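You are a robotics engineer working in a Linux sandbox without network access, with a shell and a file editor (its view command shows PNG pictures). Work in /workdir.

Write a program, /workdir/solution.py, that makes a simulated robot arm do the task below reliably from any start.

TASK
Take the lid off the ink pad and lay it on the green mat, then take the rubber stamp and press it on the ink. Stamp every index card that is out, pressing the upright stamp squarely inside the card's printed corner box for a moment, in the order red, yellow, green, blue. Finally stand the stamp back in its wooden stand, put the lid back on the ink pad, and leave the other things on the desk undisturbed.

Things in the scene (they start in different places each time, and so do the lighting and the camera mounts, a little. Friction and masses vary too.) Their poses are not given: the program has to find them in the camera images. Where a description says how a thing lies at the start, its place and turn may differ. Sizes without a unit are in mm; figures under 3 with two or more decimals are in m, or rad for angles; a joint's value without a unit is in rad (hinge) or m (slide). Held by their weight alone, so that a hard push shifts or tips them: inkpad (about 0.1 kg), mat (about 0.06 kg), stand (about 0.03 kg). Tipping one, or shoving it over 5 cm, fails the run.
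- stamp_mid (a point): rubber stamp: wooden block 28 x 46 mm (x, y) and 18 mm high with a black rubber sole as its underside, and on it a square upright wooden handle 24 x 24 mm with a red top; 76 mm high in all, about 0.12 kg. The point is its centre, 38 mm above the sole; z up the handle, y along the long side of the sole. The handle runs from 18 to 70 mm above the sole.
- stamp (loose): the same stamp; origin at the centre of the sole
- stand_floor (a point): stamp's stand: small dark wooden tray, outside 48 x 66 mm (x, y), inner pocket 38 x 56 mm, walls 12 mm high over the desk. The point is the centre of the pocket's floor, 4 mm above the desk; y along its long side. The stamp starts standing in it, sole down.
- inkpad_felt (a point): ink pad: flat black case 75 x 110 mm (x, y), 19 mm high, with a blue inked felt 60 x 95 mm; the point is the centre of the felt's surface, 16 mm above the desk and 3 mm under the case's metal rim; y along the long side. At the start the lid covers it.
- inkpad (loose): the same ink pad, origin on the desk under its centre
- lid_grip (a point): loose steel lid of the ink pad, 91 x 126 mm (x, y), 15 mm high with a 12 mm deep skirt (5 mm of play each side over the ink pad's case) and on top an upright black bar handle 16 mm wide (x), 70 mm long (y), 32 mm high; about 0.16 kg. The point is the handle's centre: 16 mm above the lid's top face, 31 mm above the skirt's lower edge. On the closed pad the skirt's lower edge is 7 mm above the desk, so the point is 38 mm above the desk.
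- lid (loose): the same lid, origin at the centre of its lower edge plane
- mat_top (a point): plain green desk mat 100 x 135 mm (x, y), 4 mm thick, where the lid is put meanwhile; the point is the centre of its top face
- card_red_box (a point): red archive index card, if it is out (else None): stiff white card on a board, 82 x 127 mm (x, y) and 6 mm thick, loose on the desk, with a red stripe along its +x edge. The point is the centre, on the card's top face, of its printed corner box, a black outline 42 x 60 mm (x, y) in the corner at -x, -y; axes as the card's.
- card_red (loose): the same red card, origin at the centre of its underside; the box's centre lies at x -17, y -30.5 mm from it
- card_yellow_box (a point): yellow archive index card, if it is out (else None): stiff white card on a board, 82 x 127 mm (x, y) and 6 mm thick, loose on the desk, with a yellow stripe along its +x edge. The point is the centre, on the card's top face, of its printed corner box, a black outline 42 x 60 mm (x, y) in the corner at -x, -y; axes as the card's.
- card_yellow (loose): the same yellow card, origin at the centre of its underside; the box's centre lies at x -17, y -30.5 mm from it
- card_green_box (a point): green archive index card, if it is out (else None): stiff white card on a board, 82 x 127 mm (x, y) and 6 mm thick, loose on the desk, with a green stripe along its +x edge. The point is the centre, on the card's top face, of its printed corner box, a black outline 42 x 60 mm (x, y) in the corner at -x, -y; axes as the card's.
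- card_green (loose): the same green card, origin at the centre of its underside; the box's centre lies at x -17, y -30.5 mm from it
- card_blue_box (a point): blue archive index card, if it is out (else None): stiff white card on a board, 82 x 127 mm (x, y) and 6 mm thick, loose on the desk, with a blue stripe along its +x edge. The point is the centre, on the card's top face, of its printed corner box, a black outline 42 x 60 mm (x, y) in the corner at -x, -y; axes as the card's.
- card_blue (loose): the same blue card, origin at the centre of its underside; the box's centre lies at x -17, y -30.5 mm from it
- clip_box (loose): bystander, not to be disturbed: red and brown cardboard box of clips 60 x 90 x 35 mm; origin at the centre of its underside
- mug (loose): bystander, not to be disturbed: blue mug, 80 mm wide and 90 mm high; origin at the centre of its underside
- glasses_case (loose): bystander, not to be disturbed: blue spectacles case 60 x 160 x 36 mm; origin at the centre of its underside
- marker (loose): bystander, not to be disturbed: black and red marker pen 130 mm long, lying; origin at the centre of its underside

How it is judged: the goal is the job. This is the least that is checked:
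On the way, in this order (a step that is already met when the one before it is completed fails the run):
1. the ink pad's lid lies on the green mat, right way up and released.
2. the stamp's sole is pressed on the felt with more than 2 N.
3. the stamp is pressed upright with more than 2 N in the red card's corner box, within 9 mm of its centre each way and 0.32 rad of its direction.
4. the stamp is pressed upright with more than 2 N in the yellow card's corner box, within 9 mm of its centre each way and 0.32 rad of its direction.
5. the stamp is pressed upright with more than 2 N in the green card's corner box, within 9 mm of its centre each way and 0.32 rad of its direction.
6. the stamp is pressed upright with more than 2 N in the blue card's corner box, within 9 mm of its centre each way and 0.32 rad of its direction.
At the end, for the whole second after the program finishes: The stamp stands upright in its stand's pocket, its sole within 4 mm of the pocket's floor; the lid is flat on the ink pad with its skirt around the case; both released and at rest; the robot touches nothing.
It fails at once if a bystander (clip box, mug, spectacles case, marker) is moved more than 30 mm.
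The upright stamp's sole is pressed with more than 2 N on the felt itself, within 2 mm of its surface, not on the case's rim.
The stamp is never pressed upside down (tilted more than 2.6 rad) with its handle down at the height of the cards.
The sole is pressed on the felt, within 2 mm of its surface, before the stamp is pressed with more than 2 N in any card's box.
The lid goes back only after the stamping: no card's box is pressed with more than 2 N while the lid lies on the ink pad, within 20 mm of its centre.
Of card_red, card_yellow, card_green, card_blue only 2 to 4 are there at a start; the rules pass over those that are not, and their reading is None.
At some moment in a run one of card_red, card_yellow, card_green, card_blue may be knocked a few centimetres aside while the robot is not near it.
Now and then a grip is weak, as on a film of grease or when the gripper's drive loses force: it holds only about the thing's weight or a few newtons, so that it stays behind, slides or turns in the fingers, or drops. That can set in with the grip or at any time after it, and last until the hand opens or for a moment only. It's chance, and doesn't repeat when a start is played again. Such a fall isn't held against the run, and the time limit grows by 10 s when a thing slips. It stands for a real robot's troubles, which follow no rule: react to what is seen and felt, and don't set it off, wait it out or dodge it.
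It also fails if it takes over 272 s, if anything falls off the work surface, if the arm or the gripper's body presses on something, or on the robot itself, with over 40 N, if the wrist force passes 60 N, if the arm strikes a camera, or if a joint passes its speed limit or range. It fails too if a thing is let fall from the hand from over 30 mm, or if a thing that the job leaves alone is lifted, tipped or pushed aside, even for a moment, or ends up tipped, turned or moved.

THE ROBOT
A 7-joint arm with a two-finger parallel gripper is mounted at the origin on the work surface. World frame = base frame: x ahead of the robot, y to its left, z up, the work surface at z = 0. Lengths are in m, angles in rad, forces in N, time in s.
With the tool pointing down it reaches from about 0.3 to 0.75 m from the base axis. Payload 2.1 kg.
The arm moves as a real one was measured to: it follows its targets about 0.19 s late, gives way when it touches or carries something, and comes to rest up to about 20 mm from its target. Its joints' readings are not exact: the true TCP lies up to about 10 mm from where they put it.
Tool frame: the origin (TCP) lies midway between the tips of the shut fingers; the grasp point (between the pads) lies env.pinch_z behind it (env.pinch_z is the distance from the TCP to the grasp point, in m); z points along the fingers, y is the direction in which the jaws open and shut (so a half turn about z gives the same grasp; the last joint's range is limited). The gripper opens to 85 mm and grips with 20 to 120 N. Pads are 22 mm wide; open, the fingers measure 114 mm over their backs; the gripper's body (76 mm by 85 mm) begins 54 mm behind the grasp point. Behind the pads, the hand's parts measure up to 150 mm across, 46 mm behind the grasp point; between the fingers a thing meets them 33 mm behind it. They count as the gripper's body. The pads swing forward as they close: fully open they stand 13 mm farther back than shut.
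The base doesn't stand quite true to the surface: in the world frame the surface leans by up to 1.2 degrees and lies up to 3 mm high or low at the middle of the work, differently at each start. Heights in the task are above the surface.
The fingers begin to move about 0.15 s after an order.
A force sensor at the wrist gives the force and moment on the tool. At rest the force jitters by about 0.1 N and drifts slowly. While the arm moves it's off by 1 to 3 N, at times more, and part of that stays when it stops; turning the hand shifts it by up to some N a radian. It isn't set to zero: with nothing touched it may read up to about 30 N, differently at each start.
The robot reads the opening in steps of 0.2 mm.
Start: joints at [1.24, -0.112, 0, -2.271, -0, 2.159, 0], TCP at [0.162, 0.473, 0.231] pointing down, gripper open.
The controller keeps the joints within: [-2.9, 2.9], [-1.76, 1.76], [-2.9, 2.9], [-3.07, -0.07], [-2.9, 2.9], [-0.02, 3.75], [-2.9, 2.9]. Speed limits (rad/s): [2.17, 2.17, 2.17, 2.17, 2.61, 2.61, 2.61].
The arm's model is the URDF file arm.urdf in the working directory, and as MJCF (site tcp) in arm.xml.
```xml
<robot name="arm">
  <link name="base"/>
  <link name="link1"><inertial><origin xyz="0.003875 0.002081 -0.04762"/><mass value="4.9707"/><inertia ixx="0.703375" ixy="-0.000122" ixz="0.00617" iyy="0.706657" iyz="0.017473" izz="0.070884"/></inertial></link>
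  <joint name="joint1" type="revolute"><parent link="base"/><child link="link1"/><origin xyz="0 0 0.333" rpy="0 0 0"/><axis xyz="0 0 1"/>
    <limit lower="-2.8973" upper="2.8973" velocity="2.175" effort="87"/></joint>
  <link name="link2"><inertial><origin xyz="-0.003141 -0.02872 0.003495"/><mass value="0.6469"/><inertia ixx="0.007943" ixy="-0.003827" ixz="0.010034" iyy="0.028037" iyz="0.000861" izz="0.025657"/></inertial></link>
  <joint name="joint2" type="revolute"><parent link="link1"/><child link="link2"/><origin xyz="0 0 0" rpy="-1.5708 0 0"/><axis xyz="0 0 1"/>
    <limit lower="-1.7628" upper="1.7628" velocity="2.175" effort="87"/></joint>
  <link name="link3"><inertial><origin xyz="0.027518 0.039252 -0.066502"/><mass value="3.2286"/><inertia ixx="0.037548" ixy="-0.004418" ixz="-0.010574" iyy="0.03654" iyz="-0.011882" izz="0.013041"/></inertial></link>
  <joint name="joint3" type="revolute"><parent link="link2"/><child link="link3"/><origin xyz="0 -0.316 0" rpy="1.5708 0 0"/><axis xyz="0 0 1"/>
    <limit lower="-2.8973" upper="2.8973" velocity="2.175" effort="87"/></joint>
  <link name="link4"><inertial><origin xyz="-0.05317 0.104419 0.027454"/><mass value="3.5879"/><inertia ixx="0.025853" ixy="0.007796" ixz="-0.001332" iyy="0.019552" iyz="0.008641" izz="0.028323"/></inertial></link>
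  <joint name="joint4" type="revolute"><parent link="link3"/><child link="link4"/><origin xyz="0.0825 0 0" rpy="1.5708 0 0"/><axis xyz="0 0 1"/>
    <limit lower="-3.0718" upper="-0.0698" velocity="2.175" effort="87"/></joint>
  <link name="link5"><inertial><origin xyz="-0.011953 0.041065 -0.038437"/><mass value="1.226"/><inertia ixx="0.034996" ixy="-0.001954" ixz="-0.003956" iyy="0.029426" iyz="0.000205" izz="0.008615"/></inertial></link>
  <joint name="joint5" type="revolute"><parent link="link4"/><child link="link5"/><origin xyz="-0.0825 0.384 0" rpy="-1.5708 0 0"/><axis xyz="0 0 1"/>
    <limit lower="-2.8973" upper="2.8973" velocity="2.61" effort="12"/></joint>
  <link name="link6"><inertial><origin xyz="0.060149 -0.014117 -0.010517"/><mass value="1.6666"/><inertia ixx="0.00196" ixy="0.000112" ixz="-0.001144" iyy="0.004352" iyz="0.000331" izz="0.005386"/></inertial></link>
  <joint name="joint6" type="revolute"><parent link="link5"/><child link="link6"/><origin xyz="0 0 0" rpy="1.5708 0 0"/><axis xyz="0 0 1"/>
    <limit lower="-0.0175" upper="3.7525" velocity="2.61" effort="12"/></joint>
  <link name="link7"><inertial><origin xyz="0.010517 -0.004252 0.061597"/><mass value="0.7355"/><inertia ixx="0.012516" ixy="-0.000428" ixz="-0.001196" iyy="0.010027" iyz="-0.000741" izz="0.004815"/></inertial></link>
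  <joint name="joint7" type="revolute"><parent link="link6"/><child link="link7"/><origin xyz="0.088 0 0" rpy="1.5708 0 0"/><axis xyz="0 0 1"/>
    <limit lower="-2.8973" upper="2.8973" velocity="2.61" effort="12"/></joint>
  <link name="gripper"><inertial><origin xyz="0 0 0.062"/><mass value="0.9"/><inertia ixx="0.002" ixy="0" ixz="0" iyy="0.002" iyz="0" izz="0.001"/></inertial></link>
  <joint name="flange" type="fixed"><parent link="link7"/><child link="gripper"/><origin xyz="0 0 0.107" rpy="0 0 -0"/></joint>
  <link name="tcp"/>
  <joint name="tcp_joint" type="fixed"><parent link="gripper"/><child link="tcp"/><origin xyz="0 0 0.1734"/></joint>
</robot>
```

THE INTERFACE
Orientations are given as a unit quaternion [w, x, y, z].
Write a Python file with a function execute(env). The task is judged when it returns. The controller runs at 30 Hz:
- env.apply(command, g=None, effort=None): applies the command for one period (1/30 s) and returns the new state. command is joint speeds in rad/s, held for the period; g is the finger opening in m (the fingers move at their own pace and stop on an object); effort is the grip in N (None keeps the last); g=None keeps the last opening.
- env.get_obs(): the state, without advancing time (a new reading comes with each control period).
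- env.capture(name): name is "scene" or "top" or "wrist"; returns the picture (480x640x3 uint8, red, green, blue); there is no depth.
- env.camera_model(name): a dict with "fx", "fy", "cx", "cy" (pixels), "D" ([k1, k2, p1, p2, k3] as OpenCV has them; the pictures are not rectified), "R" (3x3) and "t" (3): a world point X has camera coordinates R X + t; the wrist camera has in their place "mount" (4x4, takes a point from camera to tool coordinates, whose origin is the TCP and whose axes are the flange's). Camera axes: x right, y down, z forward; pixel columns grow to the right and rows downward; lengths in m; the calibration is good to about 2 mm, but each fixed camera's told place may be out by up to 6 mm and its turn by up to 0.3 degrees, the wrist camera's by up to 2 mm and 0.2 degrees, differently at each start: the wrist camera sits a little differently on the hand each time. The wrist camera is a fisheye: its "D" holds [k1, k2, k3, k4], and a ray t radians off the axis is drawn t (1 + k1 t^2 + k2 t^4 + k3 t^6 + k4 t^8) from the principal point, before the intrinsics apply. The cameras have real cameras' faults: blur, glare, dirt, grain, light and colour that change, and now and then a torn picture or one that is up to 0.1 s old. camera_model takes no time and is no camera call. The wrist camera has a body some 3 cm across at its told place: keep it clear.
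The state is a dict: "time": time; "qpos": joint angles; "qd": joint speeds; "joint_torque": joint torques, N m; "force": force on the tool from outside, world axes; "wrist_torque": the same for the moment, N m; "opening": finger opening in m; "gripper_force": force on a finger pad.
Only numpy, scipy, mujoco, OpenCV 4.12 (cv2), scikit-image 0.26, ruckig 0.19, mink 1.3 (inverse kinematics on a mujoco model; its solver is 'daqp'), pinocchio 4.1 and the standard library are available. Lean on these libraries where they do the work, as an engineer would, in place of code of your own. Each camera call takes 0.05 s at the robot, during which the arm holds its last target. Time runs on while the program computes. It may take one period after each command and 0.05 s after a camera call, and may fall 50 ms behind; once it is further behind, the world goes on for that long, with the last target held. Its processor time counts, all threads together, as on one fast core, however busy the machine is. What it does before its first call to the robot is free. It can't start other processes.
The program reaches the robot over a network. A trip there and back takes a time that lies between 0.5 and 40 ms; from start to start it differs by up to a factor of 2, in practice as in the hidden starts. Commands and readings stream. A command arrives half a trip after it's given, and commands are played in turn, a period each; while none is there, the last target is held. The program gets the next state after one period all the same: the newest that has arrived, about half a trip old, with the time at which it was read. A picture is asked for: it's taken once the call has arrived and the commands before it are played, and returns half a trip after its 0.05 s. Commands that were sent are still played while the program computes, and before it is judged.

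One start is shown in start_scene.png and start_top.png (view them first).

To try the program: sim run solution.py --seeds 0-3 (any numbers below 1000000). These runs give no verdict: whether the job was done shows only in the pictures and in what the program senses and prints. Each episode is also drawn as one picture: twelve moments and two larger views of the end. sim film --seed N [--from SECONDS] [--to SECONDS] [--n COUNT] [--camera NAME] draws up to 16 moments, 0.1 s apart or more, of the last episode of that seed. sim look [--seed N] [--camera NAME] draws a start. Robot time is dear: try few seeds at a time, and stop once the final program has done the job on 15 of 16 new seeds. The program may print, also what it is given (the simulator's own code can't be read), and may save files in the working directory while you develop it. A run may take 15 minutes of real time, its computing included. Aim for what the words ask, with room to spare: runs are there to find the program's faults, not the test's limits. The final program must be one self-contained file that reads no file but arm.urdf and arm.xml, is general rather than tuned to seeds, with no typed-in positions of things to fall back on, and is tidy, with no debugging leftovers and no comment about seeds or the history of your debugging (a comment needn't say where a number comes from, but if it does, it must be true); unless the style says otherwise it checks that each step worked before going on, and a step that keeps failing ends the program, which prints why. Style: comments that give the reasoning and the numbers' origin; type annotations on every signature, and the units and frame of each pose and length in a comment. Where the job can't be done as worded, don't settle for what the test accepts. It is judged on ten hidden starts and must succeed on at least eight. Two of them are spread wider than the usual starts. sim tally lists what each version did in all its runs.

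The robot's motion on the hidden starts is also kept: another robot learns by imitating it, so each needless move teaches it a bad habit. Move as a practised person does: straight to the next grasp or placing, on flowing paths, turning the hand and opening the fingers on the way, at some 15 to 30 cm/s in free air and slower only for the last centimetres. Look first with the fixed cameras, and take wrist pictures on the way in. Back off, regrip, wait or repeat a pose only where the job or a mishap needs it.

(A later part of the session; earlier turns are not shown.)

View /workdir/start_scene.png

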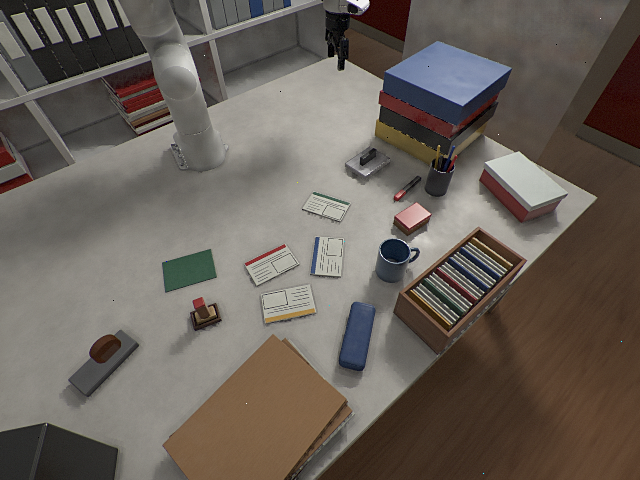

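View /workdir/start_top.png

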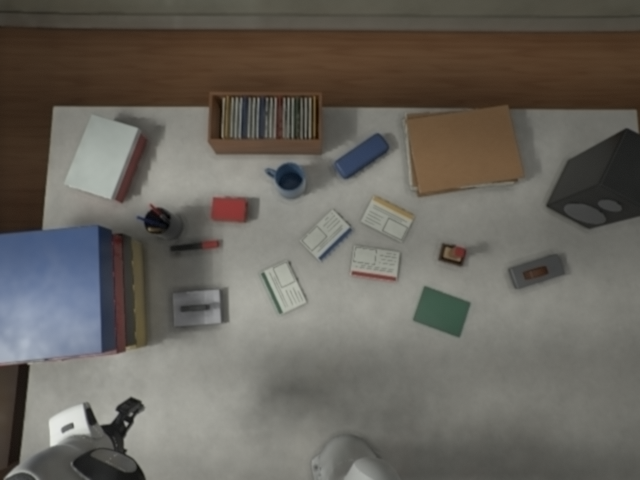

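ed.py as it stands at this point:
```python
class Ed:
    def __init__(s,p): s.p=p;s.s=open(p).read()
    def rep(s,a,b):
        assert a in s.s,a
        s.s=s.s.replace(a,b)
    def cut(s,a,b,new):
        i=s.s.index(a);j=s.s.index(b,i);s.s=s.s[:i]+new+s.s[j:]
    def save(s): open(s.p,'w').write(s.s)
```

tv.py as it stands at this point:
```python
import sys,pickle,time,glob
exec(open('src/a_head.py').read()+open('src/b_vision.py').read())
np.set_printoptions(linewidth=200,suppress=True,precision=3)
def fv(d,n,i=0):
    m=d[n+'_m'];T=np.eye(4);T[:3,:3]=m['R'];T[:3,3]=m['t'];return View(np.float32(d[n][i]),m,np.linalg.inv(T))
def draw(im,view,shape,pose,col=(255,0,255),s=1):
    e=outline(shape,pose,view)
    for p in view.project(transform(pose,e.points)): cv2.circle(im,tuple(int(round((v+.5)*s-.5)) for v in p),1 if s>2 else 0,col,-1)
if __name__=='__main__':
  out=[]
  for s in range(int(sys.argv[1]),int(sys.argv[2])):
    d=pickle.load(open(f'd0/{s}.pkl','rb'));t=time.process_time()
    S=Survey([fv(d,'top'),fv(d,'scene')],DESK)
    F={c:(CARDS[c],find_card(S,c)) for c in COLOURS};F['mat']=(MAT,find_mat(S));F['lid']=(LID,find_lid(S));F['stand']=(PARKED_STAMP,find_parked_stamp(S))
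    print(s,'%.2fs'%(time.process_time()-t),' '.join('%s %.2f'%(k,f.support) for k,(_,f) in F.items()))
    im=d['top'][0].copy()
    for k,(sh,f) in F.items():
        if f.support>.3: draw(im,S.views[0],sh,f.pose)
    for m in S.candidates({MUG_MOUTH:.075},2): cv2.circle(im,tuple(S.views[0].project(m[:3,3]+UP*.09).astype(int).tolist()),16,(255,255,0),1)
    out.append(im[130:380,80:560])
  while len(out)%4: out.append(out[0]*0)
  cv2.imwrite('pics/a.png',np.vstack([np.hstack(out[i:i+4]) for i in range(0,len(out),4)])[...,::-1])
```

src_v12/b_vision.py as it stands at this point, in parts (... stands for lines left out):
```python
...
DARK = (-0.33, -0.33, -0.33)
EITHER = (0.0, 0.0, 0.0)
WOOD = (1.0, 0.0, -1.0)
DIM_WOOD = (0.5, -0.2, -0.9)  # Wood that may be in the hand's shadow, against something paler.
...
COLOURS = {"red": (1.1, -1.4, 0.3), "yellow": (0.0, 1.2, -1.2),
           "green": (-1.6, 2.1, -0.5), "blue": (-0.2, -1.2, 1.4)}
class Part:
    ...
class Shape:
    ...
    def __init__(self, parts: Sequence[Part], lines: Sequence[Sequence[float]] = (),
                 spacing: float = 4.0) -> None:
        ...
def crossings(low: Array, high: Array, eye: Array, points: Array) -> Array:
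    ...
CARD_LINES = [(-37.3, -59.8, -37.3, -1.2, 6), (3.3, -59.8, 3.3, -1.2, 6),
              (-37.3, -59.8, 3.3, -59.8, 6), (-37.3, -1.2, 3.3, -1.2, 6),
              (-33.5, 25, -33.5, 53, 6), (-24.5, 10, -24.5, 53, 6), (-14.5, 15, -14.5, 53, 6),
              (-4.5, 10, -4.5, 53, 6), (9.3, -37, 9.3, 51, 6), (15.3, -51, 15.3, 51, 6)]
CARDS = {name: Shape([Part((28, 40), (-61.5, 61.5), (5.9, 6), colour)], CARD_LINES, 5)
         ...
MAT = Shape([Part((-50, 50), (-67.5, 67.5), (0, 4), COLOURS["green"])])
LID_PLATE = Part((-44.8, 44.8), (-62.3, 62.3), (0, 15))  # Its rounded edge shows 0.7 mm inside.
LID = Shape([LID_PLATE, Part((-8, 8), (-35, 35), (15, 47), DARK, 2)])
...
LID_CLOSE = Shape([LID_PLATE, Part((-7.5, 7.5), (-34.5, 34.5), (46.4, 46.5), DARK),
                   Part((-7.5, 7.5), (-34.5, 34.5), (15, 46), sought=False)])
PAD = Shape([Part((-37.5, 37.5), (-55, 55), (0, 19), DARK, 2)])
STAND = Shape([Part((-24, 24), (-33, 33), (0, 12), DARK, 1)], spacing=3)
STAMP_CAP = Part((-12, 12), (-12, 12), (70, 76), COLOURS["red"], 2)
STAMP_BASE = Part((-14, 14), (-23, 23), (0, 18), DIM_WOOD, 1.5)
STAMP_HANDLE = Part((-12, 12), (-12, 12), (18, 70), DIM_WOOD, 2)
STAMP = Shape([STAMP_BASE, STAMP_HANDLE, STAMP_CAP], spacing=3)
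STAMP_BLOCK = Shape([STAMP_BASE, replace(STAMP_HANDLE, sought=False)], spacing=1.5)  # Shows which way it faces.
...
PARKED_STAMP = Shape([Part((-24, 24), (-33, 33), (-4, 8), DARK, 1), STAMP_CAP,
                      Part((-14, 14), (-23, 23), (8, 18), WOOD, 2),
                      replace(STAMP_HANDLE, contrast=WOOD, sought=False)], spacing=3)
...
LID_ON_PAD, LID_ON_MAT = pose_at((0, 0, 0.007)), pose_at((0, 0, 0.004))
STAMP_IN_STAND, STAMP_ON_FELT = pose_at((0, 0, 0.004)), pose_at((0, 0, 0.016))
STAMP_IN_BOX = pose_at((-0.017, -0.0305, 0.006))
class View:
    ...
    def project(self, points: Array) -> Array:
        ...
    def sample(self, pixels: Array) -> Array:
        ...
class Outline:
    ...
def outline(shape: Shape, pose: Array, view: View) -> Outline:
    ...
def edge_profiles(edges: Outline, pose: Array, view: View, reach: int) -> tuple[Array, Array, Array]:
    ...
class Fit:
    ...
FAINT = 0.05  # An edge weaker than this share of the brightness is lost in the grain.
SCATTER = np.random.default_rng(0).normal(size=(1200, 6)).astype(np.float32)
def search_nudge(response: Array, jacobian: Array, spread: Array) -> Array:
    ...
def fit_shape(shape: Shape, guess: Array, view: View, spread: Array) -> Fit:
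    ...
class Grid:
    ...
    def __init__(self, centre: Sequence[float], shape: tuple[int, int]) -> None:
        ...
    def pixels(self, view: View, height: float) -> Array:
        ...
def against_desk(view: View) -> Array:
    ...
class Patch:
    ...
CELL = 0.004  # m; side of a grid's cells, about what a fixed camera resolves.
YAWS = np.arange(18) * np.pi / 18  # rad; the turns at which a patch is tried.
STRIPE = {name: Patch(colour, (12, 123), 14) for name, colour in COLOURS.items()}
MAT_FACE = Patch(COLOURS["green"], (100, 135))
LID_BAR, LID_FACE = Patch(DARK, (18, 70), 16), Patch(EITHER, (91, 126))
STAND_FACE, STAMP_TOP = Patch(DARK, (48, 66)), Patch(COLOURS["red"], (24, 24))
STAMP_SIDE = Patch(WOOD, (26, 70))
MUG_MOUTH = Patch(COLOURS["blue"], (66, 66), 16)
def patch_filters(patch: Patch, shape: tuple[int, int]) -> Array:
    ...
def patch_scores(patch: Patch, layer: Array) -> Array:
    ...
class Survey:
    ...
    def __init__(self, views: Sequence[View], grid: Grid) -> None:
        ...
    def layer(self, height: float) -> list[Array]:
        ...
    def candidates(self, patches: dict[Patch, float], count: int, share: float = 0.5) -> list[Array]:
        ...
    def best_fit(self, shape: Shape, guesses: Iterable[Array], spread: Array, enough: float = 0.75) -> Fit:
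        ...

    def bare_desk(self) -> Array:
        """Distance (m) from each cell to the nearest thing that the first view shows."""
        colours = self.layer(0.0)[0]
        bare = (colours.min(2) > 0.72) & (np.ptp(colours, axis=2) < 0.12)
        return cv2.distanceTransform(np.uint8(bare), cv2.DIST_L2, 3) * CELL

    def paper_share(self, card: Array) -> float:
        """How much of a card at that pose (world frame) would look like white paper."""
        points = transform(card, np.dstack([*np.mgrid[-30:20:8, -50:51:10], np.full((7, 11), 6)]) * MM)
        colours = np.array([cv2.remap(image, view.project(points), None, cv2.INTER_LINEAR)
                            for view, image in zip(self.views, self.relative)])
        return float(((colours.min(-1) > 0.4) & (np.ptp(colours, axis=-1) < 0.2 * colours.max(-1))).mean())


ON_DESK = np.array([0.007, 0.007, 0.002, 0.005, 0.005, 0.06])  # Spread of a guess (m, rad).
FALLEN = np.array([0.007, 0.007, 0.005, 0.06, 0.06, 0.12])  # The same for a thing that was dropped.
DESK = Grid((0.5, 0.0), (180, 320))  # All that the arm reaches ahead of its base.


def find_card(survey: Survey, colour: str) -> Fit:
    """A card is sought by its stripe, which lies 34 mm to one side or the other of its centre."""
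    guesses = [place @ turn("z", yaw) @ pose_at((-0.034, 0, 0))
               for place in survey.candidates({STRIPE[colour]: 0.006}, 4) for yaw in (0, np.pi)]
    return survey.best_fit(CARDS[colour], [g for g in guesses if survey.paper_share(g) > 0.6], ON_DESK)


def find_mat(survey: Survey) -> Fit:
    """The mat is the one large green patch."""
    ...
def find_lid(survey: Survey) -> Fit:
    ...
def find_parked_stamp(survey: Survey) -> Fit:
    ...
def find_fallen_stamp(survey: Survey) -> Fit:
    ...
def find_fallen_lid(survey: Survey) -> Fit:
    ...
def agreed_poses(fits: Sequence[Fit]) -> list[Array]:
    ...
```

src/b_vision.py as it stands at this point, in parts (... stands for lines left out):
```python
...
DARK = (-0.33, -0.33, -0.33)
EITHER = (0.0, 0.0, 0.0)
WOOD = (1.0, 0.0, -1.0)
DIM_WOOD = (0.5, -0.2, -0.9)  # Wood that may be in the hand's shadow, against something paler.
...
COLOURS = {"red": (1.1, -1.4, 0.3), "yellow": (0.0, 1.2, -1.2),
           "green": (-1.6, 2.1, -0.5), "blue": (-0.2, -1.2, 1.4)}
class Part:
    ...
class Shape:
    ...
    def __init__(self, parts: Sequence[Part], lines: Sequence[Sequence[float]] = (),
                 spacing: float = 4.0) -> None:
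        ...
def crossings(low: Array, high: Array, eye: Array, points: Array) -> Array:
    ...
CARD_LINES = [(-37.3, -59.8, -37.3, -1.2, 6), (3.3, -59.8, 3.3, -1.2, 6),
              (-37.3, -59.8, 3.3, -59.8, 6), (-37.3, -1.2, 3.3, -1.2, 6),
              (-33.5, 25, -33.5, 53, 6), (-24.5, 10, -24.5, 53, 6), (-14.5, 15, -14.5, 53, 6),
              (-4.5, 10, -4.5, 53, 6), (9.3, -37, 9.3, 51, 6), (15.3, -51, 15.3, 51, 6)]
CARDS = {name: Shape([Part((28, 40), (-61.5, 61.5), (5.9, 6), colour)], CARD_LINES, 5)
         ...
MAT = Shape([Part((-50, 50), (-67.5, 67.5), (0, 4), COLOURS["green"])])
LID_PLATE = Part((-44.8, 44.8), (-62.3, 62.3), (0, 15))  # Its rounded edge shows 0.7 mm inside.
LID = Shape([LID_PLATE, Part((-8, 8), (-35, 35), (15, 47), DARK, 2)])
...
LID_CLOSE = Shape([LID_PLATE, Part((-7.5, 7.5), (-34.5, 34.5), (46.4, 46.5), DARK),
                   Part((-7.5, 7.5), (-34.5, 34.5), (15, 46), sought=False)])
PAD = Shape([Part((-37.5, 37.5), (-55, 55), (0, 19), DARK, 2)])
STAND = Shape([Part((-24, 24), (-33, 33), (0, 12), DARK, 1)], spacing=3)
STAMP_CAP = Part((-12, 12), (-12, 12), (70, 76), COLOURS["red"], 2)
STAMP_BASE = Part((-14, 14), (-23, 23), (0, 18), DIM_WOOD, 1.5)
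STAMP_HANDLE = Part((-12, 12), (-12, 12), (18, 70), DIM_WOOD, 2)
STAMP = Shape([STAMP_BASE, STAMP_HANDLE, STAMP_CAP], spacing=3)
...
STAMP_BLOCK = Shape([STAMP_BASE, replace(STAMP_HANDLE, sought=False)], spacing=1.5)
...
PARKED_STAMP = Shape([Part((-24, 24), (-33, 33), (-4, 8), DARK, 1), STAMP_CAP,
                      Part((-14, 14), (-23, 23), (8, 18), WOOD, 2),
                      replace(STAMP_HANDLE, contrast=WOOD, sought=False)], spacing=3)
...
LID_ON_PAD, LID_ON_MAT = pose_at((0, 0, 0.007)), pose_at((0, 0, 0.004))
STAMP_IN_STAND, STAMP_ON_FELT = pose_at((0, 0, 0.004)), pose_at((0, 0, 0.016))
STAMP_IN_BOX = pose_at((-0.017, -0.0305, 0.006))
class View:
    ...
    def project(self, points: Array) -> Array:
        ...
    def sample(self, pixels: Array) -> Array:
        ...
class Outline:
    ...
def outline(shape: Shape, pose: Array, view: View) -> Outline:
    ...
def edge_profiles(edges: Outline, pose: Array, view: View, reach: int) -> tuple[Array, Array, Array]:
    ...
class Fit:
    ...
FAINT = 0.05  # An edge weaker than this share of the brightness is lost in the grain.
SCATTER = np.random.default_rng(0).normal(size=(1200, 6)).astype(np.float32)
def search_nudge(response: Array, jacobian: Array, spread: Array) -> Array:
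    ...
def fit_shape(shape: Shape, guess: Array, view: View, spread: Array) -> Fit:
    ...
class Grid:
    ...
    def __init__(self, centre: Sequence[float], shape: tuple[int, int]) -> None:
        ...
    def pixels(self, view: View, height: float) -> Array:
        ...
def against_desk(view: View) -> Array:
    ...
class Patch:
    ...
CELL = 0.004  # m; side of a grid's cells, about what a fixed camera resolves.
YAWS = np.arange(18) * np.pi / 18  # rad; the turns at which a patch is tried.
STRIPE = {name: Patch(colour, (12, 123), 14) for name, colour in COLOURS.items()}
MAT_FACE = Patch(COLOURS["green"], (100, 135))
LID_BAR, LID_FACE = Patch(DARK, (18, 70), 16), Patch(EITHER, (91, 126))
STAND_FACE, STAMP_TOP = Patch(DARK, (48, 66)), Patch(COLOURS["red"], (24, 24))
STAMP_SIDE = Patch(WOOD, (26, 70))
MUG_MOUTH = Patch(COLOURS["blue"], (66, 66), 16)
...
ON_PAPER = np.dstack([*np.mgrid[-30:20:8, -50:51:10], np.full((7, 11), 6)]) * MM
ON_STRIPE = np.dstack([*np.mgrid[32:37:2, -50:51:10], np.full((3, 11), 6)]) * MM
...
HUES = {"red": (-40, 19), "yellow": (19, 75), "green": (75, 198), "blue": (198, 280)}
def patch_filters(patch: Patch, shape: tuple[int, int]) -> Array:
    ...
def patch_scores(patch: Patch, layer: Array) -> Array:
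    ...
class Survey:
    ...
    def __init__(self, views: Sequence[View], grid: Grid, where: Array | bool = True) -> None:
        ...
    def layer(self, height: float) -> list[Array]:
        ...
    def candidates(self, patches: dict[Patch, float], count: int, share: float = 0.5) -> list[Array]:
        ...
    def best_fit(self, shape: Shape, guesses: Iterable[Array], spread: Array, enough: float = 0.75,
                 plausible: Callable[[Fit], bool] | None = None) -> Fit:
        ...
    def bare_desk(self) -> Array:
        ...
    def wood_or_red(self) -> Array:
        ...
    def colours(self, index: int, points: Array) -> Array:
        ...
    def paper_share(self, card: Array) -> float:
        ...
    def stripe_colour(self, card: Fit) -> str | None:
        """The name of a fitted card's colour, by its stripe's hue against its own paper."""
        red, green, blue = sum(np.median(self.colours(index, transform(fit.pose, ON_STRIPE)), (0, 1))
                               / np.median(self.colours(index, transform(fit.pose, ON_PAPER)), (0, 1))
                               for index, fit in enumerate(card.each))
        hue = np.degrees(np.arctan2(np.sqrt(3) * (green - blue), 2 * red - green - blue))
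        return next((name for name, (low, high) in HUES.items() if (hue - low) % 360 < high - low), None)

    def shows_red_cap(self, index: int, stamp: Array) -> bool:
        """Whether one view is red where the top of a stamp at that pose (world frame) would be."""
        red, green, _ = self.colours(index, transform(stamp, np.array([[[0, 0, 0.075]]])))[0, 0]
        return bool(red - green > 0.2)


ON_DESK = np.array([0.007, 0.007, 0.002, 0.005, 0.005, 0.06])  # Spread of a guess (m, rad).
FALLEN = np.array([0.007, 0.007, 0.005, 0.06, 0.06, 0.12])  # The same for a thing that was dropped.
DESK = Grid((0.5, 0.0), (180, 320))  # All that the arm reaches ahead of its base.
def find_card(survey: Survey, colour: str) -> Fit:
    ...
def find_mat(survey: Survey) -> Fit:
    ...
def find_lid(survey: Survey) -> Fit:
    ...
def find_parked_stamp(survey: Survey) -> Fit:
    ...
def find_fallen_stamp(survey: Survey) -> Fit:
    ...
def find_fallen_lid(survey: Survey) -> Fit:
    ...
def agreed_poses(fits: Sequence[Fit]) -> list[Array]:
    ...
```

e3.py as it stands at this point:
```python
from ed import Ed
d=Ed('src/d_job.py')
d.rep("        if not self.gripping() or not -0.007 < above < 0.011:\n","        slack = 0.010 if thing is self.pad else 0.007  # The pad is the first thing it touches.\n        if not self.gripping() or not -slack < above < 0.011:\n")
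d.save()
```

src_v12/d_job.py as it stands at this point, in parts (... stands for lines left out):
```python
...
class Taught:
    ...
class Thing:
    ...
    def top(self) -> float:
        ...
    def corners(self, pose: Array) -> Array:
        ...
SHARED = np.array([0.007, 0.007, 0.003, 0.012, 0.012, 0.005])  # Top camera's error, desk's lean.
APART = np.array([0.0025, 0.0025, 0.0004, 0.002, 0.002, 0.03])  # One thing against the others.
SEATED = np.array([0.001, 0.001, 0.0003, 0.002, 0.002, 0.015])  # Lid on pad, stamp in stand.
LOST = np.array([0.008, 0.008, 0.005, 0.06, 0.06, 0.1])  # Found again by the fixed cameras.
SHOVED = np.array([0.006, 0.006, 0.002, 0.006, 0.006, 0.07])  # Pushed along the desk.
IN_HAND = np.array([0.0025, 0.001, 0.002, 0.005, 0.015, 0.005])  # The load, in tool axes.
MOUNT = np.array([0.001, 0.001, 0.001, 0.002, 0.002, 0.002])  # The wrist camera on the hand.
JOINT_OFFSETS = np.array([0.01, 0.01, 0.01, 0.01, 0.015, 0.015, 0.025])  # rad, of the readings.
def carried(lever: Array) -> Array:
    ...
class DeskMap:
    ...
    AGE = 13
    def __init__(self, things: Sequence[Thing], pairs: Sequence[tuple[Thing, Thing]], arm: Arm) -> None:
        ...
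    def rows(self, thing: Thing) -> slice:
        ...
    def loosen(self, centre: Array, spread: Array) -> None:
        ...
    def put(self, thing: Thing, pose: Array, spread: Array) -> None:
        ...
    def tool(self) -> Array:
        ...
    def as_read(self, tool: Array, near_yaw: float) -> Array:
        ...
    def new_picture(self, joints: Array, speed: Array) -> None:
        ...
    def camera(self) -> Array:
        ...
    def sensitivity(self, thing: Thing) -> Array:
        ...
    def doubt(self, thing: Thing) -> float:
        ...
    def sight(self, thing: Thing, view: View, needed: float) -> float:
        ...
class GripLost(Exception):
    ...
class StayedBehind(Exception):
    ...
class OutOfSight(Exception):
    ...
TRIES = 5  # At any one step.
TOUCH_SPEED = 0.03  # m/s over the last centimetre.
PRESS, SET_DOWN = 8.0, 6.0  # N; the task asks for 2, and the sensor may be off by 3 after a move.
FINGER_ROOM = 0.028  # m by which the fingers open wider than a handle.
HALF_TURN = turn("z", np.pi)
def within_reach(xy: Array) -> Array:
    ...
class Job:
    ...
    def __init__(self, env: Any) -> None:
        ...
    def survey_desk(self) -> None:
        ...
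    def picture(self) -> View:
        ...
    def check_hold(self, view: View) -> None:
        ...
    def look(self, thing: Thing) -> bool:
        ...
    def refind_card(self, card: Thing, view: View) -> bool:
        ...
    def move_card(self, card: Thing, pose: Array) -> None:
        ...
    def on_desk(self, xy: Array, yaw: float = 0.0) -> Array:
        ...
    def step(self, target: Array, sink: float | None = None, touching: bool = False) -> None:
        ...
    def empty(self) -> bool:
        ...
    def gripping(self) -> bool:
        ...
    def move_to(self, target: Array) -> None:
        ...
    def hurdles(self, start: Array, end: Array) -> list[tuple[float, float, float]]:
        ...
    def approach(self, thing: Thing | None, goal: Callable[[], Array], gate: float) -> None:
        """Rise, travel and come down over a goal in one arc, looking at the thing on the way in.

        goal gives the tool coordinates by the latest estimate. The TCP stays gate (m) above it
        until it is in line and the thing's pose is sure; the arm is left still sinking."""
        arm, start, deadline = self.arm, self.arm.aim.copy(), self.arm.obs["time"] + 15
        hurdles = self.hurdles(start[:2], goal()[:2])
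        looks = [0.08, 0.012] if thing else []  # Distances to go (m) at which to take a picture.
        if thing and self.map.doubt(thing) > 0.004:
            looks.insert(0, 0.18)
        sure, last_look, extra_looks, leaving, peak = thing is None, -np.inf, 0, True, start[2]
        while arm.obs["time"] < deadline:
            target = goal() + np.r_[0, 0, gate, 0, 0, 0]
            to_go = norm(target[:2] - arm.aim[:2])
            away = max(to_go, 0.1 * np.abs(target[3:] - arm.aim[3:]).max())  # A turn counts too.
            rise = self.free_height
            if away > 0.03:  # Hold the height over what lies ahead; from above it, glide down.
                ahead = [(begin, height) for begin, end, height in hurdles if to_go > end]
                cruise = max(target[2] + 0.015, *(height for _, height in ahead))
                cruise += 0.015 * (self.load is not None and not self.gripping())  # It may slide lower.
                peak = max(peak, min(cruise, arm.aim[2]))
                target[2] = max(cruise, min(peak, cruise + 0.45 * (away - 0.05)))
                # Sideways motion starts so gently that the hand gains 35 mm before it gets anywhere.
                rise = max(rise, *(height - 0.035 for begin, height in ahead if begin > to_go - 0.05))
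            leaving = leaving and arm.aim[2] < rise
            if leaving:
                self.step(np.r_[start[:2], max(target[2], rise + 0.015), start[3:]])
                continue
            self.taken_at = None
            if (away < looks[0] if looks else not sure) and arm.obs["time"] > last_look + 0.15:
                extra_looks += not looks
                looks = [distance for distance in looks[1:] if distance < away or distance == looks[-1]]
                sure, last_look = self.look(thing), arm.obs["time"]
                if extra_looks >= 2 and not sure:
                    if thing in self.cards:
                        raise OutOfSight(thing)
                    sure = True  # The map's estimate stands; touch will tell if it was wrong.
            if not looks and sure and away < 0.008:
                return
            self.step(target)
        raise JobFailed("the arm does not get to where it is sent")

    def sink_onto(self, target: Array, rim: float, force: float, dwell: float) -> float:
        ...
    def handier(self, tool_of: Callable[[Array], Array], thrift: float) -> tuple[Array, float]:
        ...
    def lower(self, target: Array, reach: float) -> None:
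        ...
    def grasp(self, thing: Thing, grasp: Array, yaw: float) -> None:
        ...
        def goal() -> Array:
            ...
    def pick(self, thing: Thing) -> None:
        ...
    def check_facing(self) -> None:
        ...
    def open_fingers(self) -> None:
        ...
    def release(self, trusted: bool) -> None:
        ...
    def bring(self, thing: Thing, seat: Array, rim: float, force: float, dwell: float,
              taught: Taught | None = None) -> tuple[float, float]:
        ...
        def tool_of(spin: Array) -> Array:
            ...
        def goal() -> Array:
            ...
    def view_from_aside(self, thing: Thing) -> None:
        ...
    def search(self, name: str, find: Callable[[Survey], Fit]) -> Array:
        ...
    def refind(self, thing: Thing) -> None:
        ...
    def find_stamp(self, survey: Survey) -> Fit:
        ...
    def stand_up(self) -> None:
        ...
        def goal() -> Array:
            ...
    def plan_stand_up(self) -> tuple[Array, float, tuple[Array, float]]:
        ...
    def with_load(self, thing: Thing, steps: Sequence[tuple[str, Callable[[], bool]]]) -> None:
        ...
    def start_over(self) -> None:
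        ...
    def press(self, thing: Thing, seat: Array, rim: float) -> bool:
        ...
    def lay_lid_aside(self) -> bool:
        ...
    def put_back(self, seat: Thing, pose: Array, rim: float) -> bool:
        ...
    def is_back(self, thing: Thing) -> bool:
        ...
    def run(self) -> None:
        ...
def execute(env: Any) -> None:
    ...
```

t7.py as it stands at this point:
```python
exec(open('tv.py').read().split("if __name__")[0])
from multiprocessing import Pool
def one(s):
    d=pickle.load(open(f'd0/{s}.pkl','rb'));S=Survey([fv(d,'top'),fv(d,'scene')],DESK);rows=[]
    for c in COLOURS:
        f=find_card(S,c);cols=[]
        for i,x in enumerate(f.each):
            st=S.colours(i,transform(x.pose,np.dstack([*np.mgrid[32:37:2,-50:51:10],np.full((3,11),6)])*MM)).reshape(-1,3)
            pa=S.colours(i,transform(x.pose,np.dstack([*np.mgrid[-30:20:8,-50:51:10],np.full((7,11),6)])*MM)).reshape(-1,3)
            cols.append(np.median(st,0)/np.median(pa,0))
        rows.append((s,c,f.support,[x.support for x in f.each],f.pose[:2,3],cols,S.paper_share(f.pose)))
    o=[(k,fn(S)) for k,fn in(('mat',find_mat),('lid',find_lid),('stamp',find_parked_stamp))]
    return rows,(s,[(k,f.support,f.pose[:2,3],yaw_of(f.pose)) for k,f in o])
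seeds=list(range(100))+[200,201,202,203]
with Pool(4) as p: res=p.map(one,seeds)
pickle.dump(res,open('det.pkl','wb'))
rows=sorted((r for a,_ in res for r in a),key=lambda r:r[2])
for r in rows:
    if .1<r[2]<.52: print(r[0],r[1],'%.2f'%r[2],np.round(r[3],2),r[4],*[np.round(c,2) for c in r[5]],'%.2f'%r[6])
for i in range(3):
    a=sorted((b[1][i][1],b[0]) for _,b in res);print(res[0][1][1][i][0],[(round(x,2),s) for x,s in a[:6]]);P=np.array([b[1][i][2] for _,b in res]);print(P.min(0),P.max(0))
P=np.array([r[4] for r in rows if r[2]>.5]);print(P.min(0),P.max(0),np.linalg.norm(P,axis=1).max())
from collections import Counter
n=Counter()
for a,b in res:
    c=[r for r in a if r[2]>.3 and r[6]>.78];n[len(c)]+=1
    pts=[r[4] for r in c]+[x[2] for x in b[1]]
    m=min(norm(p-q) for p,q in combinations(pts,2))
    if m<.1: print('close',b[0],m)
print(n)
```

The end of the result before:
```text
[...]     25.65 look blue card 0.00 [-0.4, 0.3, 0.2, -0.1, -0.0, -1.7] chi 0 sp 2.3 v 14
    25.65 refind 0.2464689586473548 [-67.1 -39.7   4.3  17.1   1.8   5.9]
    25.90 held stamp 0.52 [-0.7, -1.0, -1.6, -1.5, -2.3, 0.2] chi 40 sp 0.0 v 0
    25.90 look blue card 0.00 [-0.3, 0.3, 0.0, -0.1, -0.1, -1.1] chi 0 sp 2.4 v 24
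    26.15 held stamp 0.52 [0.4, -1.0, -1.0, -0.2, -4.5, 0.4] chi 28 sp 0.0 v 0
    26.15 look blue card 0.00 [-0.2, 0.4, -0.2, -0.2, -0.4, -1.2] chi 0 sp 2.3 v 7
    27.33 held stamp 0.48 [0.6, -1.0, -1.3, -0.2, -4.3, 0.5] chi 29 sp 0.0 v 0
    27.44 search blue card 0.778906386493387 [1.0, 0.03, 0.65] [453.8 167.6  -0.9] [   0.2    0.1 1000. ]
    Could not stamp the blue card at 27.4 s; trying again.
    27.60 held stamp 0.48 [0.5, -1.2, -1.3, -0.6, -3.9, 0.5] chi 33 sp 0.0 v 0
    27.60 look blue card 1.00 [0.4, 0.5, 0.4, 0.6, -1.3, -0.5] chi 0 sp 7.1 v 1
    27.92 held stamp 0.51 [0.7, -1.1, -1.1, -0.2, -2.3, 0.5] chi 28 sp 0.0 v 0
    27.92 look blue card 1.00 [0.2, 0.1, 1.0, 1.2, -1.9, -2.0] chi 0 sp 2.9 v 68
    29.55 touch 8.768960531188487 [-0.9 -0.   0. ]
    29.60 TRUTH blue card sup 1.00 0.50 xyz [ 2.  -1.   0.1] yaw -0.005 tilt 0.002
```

```bash
cd /workdir && export OMP_NUM_THREADS=1 && cat > t9.py <<'E'
exec(open('tv.py').read().split("if __name__")[0])
o=[]
for s,c in((86,'green'),(48,'green'),(19,'green'),(93,'red'),(51,'green'),(35,'green')):
    d=pickle.load(open(f'd0/{s}.pkl','rb'));S=Survey([fv(d,'top'),fv(d,'scene')],DESK);f=find_card(S,c)
    for v,x in zip(S.views,f.each):
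        im=cv2.resize(np.uint8(v.image),None,fx=3,fy=3,interpolation=cv2.INTER_CUBIC);draw(im,v,CARDS[c],x.pose,s=3)
        p=(v.project(f.pose[:3,3])*3).astype(int);o.append(im[p[1]-180:p[1]+180,p[0]-240:p[0]+240])
cv2.imwrite('pics/a.png',np.vstack([np.hstack(o[i:i+4]) for i in range(0,len(o),4)])[...,::-1])
E
python t9.py
```

View /workdir/pics/a.png

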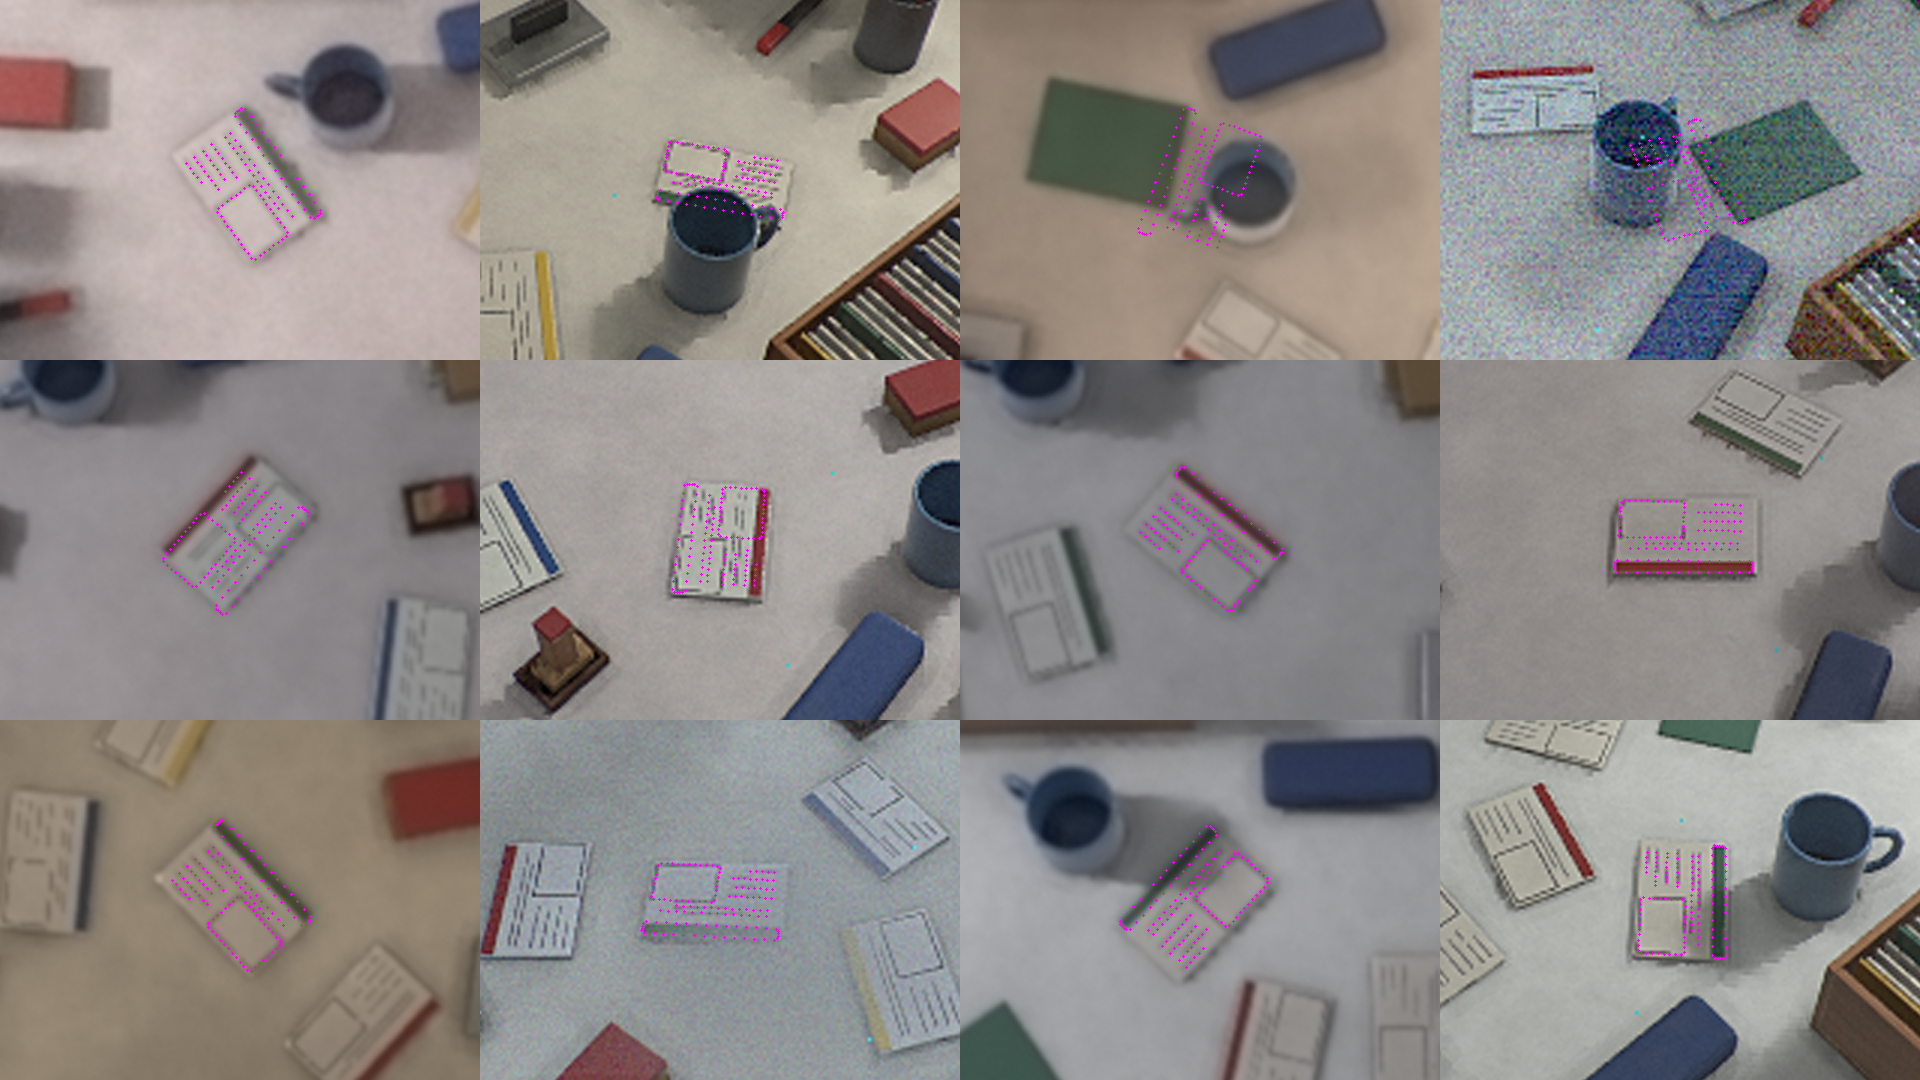

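```bash
cd /workdir && export OMP_NUM_THREADS=1 && cat > e9.py <<'E'
from ed import Ed
b=Ed('src/b_vision.py')
b.cut("    def paper_share(","    def shows_red_cap(",'''    def paper_share(self, card: Array) -> float:
        """How much of a card at that pose (world frame) looks like white paper in the first view."""
        colours = self.colours(0, transform(card, ON_PAPER))
        return float(((colours.min(-1) > 0.4) & (np.ptp(colours, axis=-1) < 0.2 * colours.max(-1))).mean())

    def stripe_colour(self, card: Fit) -> str | None:
        """The name of a fitted card's colour, by the first view in which its stripe stands out."""
        for index, fit in enumerate(card.each):
            stripe, paper = (np.median(self.colours(index, transform(fit.pose, points)), (0, 1))
                             for points in (ON_STRIPE, ON_PAPER))
            red, green, blue = stripe / paper
            if min(red, green, blue) < 0.78:
                hue = np.degrees(np.arctan2(np.sqrt(3) * (green - blue), 2 * red - green - blue))
                return next((name for name, (low, high) in HUES.items() if (hue - low) % 360 < high - low), None)
        return None

''')
b.save()
d=Ed('src/d_job.py')
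d.rep('''                    sure = True  # The map's estimate stands; touch will tell if it was wrong.
''','''                    sure = True  # The map's estimate stands; touch will tell if it was wrong.
                continue  # The goal may have moved.
''')
d.save()
E
python e9.py; cp det.pkl det_old.pkl; sed -i 's/if .1<r\[2\]<.52/if .19<r[2]<.5/' t7.py; cat >> t7.py <<'E'
old={(r[0],r[1]):r for a,_ in pickle.load(open('det_old.pkl','rb')) for r in a}
for r in rows:
    q=old[r[0],r[1]]
    if (q[2]>.3)!=(r[2]>.3): print('changed',r[0],r[1],q[2],r[2],q[5])
def hue(c): return (np.degrees(np.arctan2(3**.5*(c[1]-c[2]),2*c[0]-c[1]-c[2]))+60)%360-60
for col in COLOURS:
    R=[r for r in rows if r[1]==col and r[2]>.3];H=np.sort([hue(r[5][0] if r[5][0].min()<.78 else r[5][1]) for r in R]).round();print(col,len(R),H[:4],H[-4:],np.sort([r[6] for r in R])[:4])
E
python t7.py
```

```text
0 green 0.20 [0.   0.26] [0.304 0.456] [0.5  0.59 0.56] [0.58 0.71 0.68] 1.00
202 red 0.20 [0.01 0.26] [ 0.527 -0.251] [0.79 0.51 0.47] [0.72 0.56 0.55] 0.77
68 green 0.21 [0.07 0.25] [0.601 0.415] [0.68 0.77 0.72] [0.86 1.07 1.  ] 0.92
71 yellow 0.21 [0.04 0.27] [0.6   0.571] [0.72 0.71 0.54] [1.11 1.08 0.8 ] 0.64
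90 green 0.22 [0.   0.29] [0.631 0.387] [0.99 0.99 0.98] [0.38 0.58 0.6 ] 1.00
15 blue 0.22 [0.09 0.26] [0.804 0.188] [0.36 0.52 0.71] [0.63 0.74 0.93] 0.71
202 blue 0.22 [0.16 0.24] [0.345 0.6  ] [1.06 1.11 1.33] [0.62 0.65 1.  ] 0.65
55 red 0.24 [0.17 0.26] [0.56  0.308] [0.79 0.61 0.61] [0.78 0.47 0.45] 0.87
76 blue 0.24 [0.05 0.3 ] [0.795 0.212] [0.58 0.7  0.81] [0.59 0.7  0.8 ] 0.69
85 yellow 0.28 [0.12 0.33] [0.594 0.578] [1.04 1.04 0.87] [0.96 1.02 0.73] 0.75
14 blue 0.29 [0.1  0.36] [0.718 0.231] [0.4  0.51 0.61] [1.51 1.35 1.39] 0.73
48 green 0.31 [0.04 0.41] [0.65 0.1 ] [0.67 0.77 0.64] [0.58 0.8  0.7 ] 0.62
14 yellow 0.32 [0.   0.43] [0.571 0.603] [0.85 0.77 0.68] [1.29 1.28 0.82] 0.91
86 green 0.32 [0.2  0.36] [0.642 0.222] [0.57 0.6  0.56] [0.17 0.23 0.31] 1.00
93 red 0.42 [0.43 0.39] [ 0.591 -0.018] [0.65 0.46 0.47] [0.76 0.41 0.38] 1.00
51 green 0.43 [0.39 0.44] [ 0.529 -0.063] [0.55 0.59 0.52] [0.82 0.83 0.82] 1.00
35 green 0.47 [0.27 0.54] [0.668 0.066] [0.41 0.45 0.45] [0.36 0.45 0.43] 1.00
98 red 0.48 [0.31 0.54] [ 0.647 -0.042] [0.65 0.55 0.52] [0.76 0.57 0.59] 1.00
17 green 0.50 [0.11 0.63] [0.682 0.119] [0.48 0.55 0.53] [0.72 0.8  0.76] 1.00
61 yellow 0.50 [0.53 0.41] [ 0.522 -0.021] [0.95 0.86 0.68] [0.99 0.88 0.53] 1.00
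mat [(0.43, 29), (0.46, 40), (0.49, 200), (0.53, 20), (0.53, 70), (0.59, 46)]
[ 0.335 -0.388] [0.683 0.426]
lid [(0.6, 45), (0.61, 67), (0.63, 83), (0.63, 9), (0.66, 97), (0.67, 22)]
[ 0.33  -0.397] [0.663 0.36 ]
stamp [(0.72, 94), (0.73, 48), (0.75, 12), (0.76, 41), (0.78, 21), (0.78, 74)]
[ 0.333 -0.399] [0.685 0.425]
[ 0.374 -0.211] [0.714 0.221] 0.7163254761713862
Counter({4: 38, 3: 35, 2: 31})
changed 14 yellow 0.2612162667016188 0.32418164195523314 [array([1.093, 1.008, 0.804], dtype=float32), array([1.077, 0.966, 0.629], dtype=float32)]
red 81 [-12.  -9.  -8.  -7.] [ 7.  8. 11. 11.] [0.883 1.    1.    1.   ]
yellow 85 [32. 35. 37. 37.] [49. 51. 51. 52.] [0.909 1.    1.    1.   ]
green 77 [ 97. 105. 110. 113.] [163. 164. 170. 175.] [0.623 1.    1.    1.   ]
blue 77 [211. 212. 212. 214.] [227. 227. 227. 228.] [0.948 1.    1.    1.   ]
```

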